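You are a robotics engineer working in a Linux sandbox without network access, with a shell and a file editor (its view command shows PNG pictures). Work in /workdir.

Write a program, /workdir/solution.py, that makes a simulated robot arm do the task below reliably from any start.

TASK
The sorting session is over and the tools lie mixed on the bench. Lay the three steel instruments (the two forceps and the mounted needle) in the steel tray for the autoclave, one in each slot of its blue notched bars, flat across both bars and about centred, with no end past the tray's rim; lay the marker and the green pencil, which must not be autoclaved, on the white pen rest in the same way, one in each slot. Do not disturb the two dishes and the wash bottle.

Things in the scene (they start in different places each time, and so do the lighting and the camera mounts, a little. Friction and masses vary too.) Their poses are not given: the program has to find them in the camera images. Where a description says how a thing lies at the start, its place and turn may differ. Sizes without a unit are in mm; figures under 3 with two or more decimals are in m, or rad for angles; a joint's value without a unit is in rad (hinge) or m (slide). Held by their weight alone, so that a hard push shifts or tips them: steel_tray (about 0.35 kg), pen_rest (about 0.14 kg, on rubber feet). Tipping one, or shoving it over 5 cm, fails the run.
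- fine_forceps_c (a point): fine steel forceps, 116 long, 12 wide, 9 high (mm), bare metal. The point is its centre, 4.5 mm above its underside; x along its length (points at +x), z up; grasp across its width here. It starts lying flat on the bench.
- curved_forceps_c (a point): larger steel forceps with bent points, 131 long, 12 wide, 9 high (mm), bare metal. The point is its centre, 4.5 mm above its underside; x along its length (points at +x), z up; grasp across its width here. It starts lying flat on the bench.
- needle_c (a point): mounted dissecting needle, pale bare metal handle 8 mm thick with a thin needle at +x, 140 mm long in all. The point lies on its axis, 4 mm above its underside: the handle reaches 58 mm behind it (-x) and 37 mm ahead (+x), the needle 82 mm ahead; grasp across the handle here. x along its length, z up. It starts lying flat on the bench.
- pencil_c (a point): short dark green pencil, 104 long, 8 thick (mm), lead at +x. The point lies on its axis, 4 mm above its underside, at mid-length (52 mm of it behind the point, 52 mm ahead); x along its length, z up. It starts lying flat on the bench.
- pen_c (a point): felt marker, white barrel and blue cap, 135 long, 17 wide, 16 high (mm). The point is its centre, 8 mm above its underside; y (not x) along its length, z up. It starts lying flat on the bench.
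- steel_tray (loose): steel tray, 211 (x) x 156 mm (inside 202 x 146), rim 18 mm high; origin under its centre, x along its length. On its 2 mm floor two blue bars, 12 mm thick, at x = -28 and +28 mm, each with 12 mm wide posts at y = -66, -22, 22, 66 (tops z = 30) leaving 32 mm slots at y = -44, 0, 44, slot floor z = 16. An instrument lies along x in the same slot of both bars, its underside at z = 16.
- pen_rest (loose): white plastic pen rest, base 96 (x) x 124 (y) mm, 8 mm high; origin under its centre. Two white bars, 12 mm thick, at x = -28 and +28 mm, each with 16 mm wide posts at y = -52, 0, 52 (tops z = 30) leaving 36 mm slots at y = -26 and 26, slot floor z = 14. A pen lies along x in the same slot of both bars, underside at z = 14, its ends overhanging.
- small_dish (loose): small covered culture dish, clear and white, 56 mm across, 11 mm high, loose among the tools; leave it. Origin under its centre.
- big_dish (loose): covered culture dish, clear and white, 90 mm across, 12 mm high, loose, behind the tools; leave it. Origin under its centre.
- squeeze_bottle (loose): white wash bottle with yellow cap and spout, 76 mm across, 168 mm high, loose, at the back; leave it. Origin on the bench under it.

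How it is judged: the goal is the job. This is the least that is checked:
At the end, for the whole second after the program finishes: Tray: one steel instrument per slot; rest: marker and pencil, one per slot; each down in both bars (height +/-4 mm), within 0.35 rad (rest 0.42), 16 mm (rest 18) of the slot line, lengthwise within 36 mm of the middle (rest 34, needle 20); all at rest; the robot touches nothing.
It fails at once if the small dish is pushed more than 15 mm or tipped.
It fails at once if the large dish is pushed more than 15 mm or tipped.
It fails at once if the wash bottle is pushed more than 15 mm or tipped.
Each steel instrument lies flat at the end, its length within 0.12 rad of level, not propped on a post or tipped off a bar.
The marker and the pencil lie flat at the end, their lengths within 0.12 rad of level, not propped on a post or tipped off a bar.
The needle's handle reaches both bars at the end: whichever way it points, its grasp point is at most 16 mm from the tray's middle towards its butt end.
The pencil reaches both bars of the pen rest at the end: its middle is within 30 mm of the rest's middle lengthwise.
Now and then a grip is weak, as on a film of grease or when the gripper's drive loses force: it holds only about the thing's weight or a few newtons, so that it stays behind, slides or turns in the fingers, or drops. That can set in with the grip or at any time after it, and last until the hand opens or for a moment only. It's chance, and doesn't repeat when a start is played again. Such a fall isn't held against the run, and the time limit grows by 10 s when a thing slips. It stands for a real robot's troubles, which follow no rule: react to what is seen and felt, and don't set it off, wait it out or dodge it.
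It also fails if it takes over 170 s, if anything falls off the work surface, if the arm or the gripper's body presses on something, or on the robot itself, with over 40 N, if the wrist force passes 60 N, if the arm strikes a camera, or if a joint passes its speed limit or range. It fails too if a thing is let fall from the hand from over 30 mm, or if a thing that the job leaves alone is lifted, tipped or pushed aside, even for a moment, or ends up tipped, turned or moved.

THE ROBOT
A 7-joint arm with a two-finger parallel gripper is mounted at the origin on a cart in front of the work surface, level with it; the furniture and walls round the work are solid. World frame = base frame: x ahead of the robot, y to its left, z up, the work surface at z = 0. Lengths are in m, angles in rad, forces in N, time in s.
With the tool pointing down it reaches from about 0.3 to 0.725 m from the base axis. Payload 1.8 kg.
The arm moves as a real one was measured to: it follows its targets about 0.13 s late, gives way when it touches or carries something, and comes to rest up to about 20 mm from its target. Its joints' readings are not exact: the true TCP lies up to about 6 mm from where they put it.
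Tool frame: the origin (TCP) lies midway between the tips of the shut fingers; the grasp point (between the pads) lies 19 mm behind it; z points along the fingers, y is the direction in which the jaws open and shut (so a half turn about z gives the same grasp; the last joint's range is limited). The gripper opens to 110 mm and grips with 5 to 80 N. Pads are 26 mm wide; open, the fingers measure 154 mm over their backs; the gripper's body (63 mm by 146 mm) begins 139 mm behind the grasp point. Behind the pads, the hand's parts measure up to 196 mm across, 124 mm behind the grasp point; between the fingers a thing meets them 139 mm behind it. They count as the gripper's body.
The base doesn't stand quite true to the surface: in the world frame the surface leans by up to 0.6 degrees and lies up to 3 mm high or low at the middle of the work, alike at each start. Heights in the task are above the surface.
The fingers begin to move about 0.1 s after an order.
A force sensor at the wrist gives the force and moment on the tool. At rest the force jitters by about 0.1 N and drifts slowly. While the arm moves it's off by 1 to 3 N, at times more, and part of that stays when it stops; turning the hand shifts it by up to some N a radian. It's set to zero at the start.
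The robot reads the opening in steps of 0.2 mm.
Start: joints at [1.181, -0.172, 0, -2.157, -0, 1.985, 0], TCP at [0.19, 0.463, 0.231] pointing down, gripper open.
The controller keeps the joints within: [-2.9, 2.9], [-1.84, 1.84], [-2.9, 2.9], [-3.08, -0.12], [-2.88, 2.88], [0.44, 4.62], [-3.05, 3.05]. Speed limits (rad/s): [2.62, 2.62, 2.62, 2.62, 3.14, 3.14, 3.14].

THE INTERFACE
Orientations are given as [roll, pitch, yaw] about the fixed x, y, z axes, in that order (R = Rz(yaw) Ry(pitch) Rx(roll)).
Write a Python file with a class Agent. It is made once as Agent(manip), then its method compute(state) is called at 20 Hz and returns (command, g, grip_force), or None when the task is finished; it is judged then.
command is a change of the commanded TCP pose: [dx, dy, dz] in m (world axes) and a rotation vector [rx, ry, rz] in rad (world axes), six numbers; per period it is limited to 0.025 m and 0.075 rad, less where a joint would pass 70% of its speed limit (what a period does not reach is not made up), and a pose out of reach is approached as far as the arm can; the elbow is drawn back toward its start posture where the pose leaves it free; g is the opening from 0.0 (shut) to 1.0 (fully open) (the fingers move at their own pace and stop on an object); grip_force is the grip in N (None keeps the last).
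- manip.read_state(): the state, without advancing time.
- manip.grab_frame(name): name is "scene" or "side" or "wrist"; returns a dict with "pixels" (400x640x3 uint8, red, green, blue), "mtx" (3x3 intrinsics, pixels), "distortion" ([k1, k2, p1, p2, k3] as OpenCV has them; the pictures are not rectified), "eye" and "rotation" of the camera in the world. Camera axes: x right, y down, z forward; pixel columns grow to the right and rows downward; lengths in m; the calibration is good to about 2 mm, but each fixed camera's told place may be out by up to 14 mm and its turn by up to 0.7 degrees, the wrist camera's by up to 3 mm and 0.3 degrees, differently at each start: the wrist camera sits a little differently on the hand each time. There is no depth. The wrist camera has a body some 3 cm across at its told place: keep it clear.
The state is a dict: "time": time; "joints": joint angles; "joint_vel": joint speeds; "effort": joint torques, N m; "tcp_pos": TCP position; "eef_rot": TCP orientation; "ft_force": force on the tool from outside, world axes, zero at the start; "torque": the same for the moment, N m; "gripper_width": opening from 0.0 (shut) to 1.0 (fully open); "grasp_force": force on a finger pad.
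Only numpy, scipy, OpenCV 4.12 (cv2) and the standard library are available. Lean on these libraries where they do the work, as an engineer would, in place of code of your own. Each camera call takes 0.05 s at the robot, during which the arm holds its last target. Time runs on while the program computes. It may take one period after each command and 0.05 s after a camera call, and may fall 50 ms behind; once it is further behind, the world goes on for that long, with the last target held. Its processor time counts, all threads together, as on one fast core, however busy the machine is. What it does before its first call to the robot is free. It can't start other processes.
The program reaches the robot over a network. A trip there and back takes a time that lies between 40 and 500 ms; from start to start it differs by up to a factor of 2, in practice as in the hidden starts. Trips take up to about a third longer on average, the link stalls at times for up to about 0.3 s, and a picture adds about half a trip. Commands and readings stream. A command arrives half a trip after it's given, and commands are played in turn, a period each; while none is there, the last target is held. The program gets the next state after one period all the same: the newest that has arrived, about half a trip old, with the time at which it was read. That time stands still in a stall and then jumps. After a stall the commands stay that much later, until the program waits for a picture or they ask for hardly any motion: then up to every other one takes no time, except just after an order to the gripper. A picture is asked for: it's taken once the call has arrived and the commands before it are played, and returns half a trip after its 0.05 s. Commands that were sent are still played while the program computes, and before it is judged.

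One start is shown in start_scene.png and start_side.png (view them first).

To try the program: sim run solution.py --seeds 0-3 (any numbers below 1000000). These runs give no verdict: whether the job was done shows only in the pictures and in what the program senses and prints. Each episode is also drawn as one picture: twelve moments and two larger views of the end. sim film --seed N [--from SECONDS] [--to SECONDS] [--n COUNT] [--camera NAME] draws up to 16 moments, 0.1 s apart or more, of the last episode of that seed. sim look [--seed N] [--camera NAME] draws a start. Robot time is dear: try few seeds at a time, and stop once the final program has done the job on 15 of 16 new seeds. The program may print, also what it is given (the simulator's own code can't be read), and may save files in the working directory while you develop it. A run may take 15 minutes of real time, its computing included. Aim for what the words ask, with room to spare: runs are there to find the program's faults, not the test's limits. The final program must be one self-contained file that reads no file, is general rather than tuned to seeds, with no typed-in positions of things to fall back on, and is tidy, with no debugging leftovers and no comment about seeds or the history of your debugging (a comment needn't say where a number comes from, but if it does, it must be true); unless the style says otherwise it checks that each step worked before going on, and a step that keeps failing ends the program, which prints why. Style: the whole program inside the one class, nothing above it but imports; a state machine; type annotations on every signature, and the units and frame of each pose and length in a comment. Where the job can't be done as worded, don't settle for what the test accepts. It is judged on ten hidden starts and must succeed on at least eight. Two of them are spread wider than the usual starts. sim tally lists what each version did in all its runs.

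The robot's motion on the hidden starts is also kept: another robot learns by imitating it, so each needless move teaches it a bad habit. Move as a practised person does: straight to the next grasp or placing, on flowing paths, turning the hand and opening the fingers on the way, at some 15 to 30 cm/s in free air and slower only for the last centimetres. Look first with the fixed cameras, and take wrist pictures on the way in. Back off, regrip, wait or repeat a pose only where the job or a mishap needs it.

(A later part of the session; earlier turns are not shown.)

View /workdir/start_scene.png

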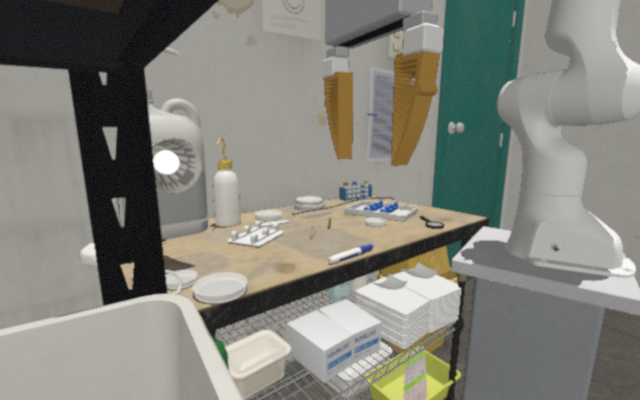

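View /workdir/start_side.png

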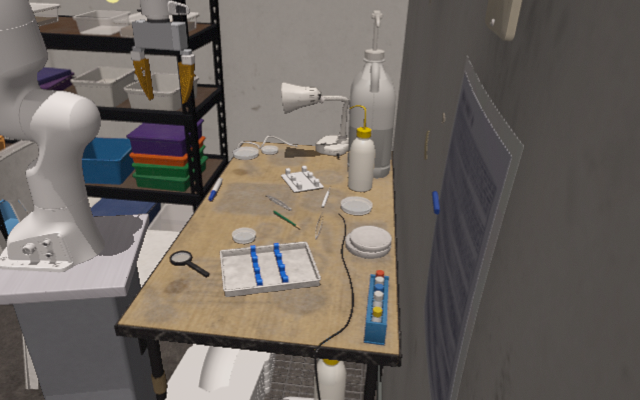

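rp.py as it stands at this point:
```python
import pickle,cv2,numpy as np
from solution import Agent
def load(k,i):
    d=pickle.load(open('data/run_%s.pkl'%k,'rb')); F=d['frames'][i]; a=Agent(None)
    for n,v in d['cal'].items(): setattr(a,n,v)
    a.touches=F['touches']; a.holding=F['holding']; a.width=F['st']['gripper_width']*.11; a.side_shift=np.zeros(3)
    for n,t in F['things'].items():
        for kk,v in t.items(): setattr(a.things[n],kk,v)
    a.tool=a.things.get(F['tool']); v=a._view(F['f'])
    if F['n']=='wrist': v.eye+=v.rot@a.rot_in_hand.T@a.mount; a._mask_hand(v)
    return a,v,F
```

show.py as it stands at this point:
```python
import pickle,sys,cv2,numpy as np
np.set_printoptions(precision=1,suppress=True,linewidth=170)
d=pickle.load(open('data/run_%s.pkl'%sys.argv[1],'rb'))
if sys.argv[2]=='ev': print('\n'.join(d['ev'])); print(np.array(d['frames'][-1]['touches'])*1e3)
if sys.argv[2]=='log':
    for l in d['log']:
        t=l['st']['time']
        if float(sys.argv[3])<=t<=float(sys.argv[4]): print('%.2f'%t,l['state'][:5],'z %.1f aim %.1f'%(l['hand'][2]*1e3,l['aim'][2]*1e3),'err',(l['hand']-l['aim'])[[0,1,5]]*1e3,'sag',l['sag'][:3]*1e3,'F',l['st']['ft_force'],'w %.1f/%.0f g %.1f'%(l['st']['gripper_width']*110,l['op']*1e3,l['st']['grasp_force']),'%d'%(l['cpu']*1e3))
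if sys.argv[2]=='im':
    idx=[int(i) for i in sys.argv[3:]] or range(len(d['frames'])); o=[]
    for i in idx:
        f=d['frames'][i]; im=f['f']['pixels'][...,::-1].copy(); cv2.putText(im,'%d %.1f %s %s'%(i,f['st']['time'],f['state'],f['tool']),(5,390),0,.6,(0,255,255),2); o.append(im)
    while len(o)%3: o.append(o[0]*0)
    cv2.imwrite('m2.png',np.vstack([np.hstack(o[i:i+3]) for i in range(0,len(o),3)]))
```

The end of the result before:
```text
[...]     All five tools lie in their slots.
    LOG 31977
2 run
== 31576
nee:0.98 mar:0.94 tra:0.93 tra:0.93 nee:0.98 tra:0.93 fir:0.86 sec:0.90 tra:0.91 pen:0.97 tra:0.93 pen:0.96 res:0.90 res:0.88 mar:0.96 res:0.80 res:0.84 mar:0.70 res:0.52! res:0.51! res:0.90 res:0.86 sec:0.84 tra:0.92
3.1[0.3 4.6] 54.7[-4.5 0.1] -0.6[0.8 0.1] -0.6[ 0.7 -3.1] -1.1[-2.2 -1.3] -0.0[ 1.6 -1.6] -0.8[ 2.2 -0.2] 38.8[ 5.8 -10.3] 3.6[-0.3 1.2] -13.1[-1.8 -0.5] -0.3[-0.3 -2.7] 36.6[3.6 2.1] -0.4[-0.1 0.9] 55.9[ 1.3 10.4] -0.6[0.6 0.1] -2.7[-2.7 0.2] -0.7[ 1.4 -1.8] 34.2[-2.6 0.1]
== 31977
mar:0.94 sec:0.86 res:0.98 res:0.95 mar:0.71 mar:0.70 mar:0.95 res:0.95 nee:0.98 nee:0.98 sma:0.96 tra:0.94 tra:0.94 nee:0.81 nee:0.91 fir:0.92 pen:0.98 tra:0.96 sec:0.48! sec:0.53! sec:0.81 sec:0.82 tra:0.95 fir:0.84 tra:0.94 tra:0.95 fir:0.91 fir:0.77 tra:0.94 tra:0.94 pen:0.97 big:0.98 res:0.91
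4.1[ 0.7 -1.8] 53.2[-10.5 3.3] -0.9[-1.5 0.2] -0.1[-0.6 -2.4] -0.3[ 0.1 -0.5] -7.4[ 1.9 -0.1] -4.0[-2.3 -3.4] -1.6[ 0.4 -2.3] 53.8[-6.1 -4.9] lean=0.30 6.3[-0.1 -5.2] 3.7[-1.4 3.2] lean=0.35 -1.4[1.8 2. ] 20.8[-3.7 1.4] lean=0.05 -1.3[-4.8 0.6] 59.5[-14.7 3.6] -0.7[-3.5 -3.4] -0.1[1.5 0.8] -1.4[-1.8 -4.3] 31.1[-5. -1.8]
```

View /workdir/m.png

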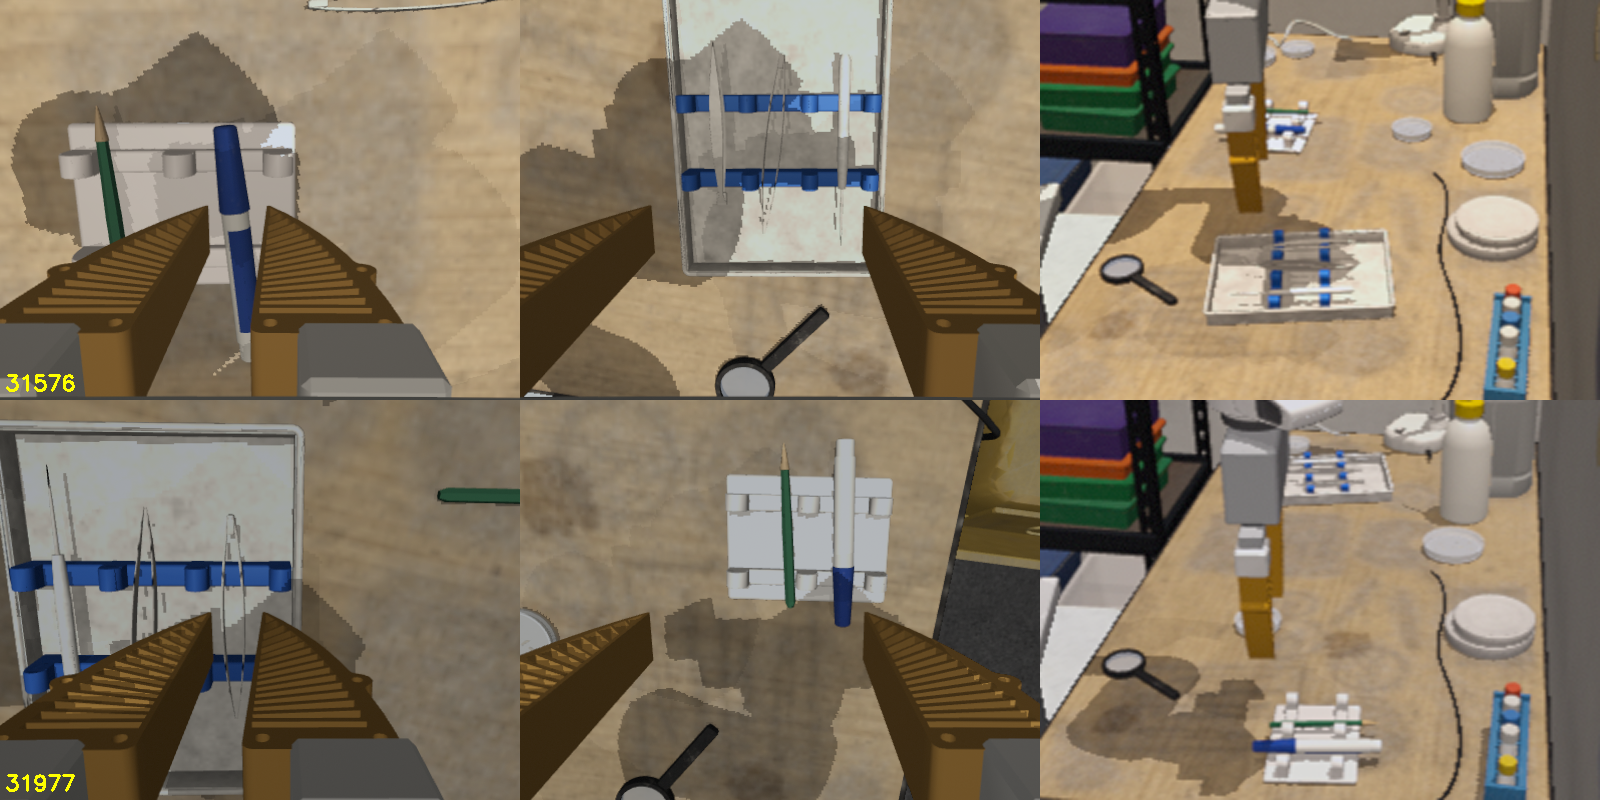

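```bash
cd /workdir; cat > ov.py <<'E'
from rp import *
import sys
o=[]
for k in sys.argv[1:]:
  k,*ix=k.split(':'); d=pickle.load(open('data/run_%s.pkl'%k,'rb')); fr=d['frames']
  for i in ([int(x) for x in ix[0].split(',')] if ix else [i for i,F in enumerate(fr) if F['state']=='SEARCH' and F['n']=='wrist']):
    a,v,F=load(k,i); im=F['f']['pixels'][...,::-1].copy(); n=fr[i+1]['things'][F['tool']]; t=a.tool
    if n['pose'] is not None:
        P=a._to_world(n['pose'],np.c_[(t.half+.004)*[(1,1),(1.1,0),(1,-1),(-1,-1),(-1,1)],[n['base']+.008]*5]); q=(P-v.eye)@v.rot@v.mtx.T
        cv2.polylines(im,[(q[:,:2]/q[:,2:]).astype(np.int32)],True,(0,0,255))
    cv2.putText(im,'%s %d %.1f %s %s'%(k,i,F['st']['time'],F['state'],F['tool']),(5,390),0,.6,(0,255,255),2); o.append(im)
while len(o)%3: o.append(o[0]*0)
cv2.imwrite('m2.png',np.vstack([np.hstack(o[i:i+3]) for i in range(0,len(o),3)]))
E
python3 show.py 31576 ev | grep -E "trace|marker|rest"; python3 show.py 31977 ev | head -75;  python3 show.py 31977 log 27 28.2 | cut -c1-125| awk 'NR%2'; python3 ov.py 31576 31977
```

View /workdir/m2.png

```text
3.98   refit f2 marker ex0 ok1 sc0.94 sight0.98 d=[ 0.2 -6.4  4.4] 60ms
   trace f4 tray 0.78 [ 0.44485001 -0.12755117  2.99170151]
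   trace f8 tray 0.54 [ 0.48434235 -0.10423382  0.53323637]
41.70   refit f11 rest ex0 ok1 sc0.90 sight0.56 d=[ 0.1 -8.8  7.8] 31ms
43.33   refit f12 rest ex1 ok1 sc0.88 sight0.99 d=[-0.2 -0.   2.4] 11ms
   trace f12 rest 0.80 [ 0.46294276  0.30196171 -0.22069587]
43.33 APPROACH marker hand=[ 0.439  0.303  0.137 -0.258] w=109.9
45.28   refit f13 marker ex1 ok1 sc0.96 sight1.00 d=[-3.6  4.9  1.4] 18ms
45.28 GRASP marker hand=[ 0.613  0.166  0.077 -1.113] w=38.6
47.23 CARRY marker hand=[ 0.608  0.179  0.003 -1.153] w=12.3
48.87   refit f14 rest ex1 ok1 sc0.80 sight0.46 d=[ 0.  -0.4  6.5] 15ms
48.87 SEARCH marker hand=[ 0.457  0.248  0.074 -0.314] w=0.5
49.80   refit f15 rest ex1 ok1 sc0.84 sight1.00 d=[  0.5  -0.4 -12.2] 11ms
49.80 APPROACH marker hand=[ 0.423  0.259  0.136 -0.263] w=109.9
51.02   refit f16 marker ex0 ok1 sc0.70 sight1.00 d=[-0.3  7.1 96.7] 43ms
51.02 GRASP marker hand=[ 0.527  0.184  0.081 -0.574] w=75.1
53.02 CARRY marker hand=[ 0.533  0.197  0.004 -0.499] w=12.7
54.34   refit f17 rest ex1 ok0 sc0.52 sight0.24 d=[0. 0. 0.] 15ms
54.34   refit f17 rest ex0 ok0 sc0.51 sight0.24 d=[0. 0. 0.] 23ms
55.25   refit f19 rest ex0 ok1 sc0.90 sight0.52 d=[  0.   -7.2 -27.6] 31ms
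55.25 PLACE marker hand=[ 0.456  0.246  0.075 -0.263] w=12.7
57.20 CHECK marker hand=[ 0.452  0.24   0.014 -0.285] w=26.1
57.93   refit f20 rest ex1 ok1 sc0.86 sight0.66 d=[-0.  -0.4  3.9] 15ms
   trace f22 tray 0.60 [ 0.46947305 -0.11547584  6.04123627]
0.00 APPROACH marker hand=[0.19  0.462 0.231 1.181] w=109.9
3.17   refit f2 marker ex0 ok1 sc0.94 sight1.00 d=[-10.3 -15.9 -11.9] 71ms
3.17 GRASP marker hand=[ 0.421  0.319  0.071 -0.542] w=75.1
3.33   refit f2 second forceps ex0 ok1 sc0.86 sight1.00 d=[ -0.7  -0.3 -39.7] 63ms
4.22   lower high=4.1 miss=[ 0.7 -1.8] lean=0.00
4.62 CARRY marker hand=[ 0.413  0.312  0.004 -0.619] w=12.3
7.57   refit f3 rest ex0 ok1 sc0.98 sight0.55 d=[ 4.8 -0.7 -2.5] 35ms
7.57 PLACE marker hand=[ 0.464 -0.272  0.077 -0.117] w=22.6
7.91   lower high=53.2 miss=[-10.5   3.3] lean=0.00
7.91 SEARCH marker hand=[ 0.469 -0.275  0.072 -0.105] w=2.3
8.76   refit f4 rest ex1 ok1 sc0.95 sight1.00 d=[ 1.  -0.5  3.6] 15ms
8.76 APPROACH marker hand=[ 0.439 -0.276  0.131 -0.107] w=109.9
8.97   refit f4 marker ex0 ok1 sc0.71 sight1.00 d=[ 0.3  1.8 45.8] 61ms
9.62   refit f5 marker ex1 ok1 sc0.70 sight1.00 d=[ 0.3 -2.6  2.7] 14ms
9.62 GRASP marker hand=[ 0.43  -0.227  0.082  0.042] w=75.1
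11.02   lower high=-0.9 miss=[-1.5  0.2] lean=0.00
11.52 CARRY marker hand=[ 0.426 -0.229  0.012  0.106] w=12.0
13.77 PLACE marker hand=[ 0.41   0.171  0.084 -0.432] w=12.0
15.45   lower high=-0.1 miss=[-0.6 -2.4] lean=0.00
15.97 APPROACH marker hand=[ 0.41   0.312  0.004 -0.604] w=24.7
16.89   refit f6 marker ex0 ok1 sc0.95 sight1.00 d=[  6.   -3.3 -63.2] 56ms
16.89 GRASP marker hand=[ 0.428  0.3    0.055 -0.609] w=56.4
18.34   lower high=-0.3 miss=[ 0.1 -0.5] lean=0.00
18.83 CARRY marker hand=[ 0.435  0.294  0.004 -0.669] w=12.3
21.84   refit f7 rest ex1 ok1 sc0.95 sight0.58 d=[ -1.4   7.7 -35. ] 17ms
21.84 PLACE marker hand=[ 0.471 -0.277  0.086 -0.118] w=12.3
23.35   lower high=-7.4 miss=[ 1.9 -0.1] lean=0.00
23.65 APPROACH needle hand=[ 0.48  -0.273  0.018 -0.137] w=23.8
25.50   refit f8 needle ex0 ok1 sc0.98 sight1.00 d=[2.  1.3 0.8] 50ms
25.50 GRASP needle hand=[ 0.492  0.031  0.078 -1.001] w=75.1
27.10   lower high=-4.0 miss=[-2.3 -3.4] lean=0.00
27.55 CARRY needle hand=[ 0.491  0.029  0.004 -1.045] w=5.1
28.14 APPROACH needle hand=[ 0.488  0.027  0.021 -1.045] w=1.6
28.93   refit f9 needle ex0 ok1 sc0.98 sight1.00 d=[-7.1 -1.8 -0.2] 72ms
28.93 GRASP needle hand=[ 0.498  0.042  0.073 -1.018] w=75.1
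29.09   refit f9 small dish ex0 ok1 sc0.96 sight1.00 d=[ 1.3 -2.2  0. ] 6ms
30.48   lower high=-1.6 miss=[ 0.4 -2.3] lean=0.00
31.04 CARRY needle hand=[ 0.487  0.026  0.004 -1.046] w=3.5
33.47   refit f10 tray ex0 ok1 sc0.94 sight0.70 d=[-1.5 -4.4 -1.7] 39ms
33.47   lower high=53.8 miss=[-6.1 -4.9] lean=0.30
33.47 SEARCH needle hand=[ 0.545  0.448  0.074 -0.075] w=0.5
34.48   refit f11 tray ex1 ok1 sc0.94 sight0.72 d=[-0.5  0.1  0.6] 22ms
34.48 APPROACH needle hand=[ 0.462  0.428  0.139 -0.042] w=109.9
34.71   refit f11 needle ex0 ok1 sc0.81 sight0.91 d=[  22.5    3.  3140.2] 52ms
35.60   refit f12 needle ex1 ok1 sc0.91 sight1.00 d=[ 9.5  1.6 -5.6] 11ms
35.60 GRASP needle hand=[0.508 0.315 0.075 0.102] w=75.1
35.70   refit f12 first forceps ex0 ok1 sc0.92 sight1.00 d=[ 0.5  2.6 11.8] 57ms
35.76   refit f12 pencil ex0 ok1 sc0.98 sight1.00 d=[-0.9  0.2  3. ] 39ms
37.00   lower high=6.3 miss=[-0.1 -5.2] lean=0.00
37.67 CARRY needle hand=[0.538 0.321 0.007 0.11 ] w=2.6
39.05   refit f13 tray ex1 ok1 sc0.96 sight0.63 d=[ 2.5  9.9 35. ] 23ms
39.05 PLACE needle hand=[ 0.548  0.446  0.078 -0.03 ] w=2.6
39.93   lower high=3.7 miss=[-1.4  3.2] lean=0.35
40.23 APPROACH second forceps hand=[ 0.552  0.467  0.024 -0.031] w=14.6
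42.03   refit f14 second forceps ex1 ok0 sc0.48 sight0.39 d=[0. 0. 0.] 15ms
42.03   refit f14 second forceps ex0 ok0 sc0.53 sight0.39 d=[0. 0. 0.] 59ms
42.03 SEARCH second forceps hand=[0.447 0.21  0.077 0.645] w=34.4
42.92 APPROACH second forceps hand=[0.418 0.179 0.139 0.674] w=109.9
43.59   refit f16 second forceps ex0 ok1 sc0.81 sight1.00 d=[  2.1   1.8 -36.9] 78ms
44.42   refit f17 second forceps ex1 ok1 sc0.82 sight1.00 d=[-0.  -0.1 -1.3] 11ms
44.42 GRASP second forceps hand=[0.439 0.191 0.096 0.704] w=75.1
45.92   lower high=-1.4 miss=[1.8 2. ] lean=0.00
46.31 CARRY second forceps hand=[0.447 0.201 0.004 0.678] w=8.1
47.56 PLACE second forceps hand=[0.499 0.313 0.088 0.31 ] w=7.8
48.56   lower high=20.8 miss=[-3.7  1.4] lean=0.05
48.56 SEARCH second forceps hand=[ 0.549  0.42   0.041 -0.016] w=1.9
49.79   refit f18 tray ex1 ok1 sc0.95 sight0.84 d=[ -0.7   0.6 -15.2] 23ms
   trace f18 tray 0.67 [0.55010101 0.42656339 6.14273078]
49.79 APPROACH first forceps hand=[ 0.487  0.417  0.135 -0.012] w=109.9
51.97   refit f19 first forceps ex1 ok1 sc0.84 sight0.69 d=[ 1.3  0.4 -5.4] 11ms
51.97 GRASP first forceps hand=[0.534 0.185 0.075 0.367] w=34.4
53.77   lower high=-1.3 miss=[-4.8  0.6] lean=0.00
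54.38 CARRY first forceps hand=[0.527 0.185 0.004 0.386] w=7.9
56.01   refit f20 tray ex1 ok1 sc0.94 sight0.67 d=[ 0.8  0.5 -3.6] 21ms
56.01   lower high=59.5 miss=[-14.7   3.6] lean=0.00
27.00 GRASP z 6.3 aim -11.8 err [-4.4  0.4  0.6] sag [-0.6  3.2 -3.6] F [ 0.3 -3.8 -0.3] w 30.0/30 g 0.0 0
27.10 GRASP z 2.9 aim 1.9 err [-4.1  0.3  0.6] sag [-0.6  3.2 -3.6] F [-3.9 -3.4 13.5] w 30.0/0 g 7.7 2
27.19 GRASP z 3.1 aim 1.9 err [-3.5  0.3  0.4] sag [-0.6  3.2 -3.6] F [-5.  -4.  10.5] w 30.0/0 g 5.2 0
27.29 GRASP z 3.1 aim 1.9 err [-3.5  0.3  0.4] sag [-0.6  3.2 -3.6] F [-4.8 -4.  10.8] w 30.0/0 g 5.2 3
27.39 GRASP z 3.8 aim 1.9 err [-3.9  0.3  0.8] sag [-0.6  3.2 -3.6] F [-0.  -3.8  1.2] w 27.0/0 g 0.5 1
27.49 GRASP z 4.2 aim 1.9 err [-3.3  0.2  0.7] sag [-0.6  3.2 -3.6] F [ 0.  -3.7  0.8] w 5.1/0 g 31.0 0
27.60 CARRY z 4.2 aim 4.4 err [-3.3 -0.   0.4] sag [-0.6  3.2 -3.6] F [ 0.3 -3.5  0.8] w 5.1/0 g 30.0 0
27.69 CARRY z 4.2 aim 16.8 err [-3.3 -0.1  0.4] sag [-0.6  3.2 -3.6] F [ 0.  -3.7  0.4] w 5.5/0 g 9.0 0
27.80 CARRY z 4.1 aim 39.2 err [-3.4 -0.5 -0.2] sag [-0.6  3.2 -3.6] F [ 0.1 -3.7  0.4] w 7.4/0 g 1.3 0
27.89 CARRY z 4.0 aim 61.6 err [ -4.7  -4.9 -10. ] sag [-0.6  3.2 -3.6] F [-0.2 -4.2  0.1] w 7.4/0 g 1.3 1
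27.97 CARRY z 4.6 aim 74.0 err [ -7.9 -18.9 -42. ] sag [-0.6  3.2 -3.6] F [-0.3 -4.4 -1. ] w 7.4/0 g 1.3 2
28.10 CARRY z 14.4 aim 76.5 err [-12.5 -43.  -96.1] sag [-0.6  3.2 -3.6] F [-0.2 -2.1 -1.5] w 3.9/0 g 0.0 1
28.20 APPRO z 33.0 aim 76.5 err [ -12.3  -64.9 -145.2] sag [-0.6  3.2 -3.6] F [ 0.7 -4.2 -0.6] w 0.5/75 g 0.0 1
```

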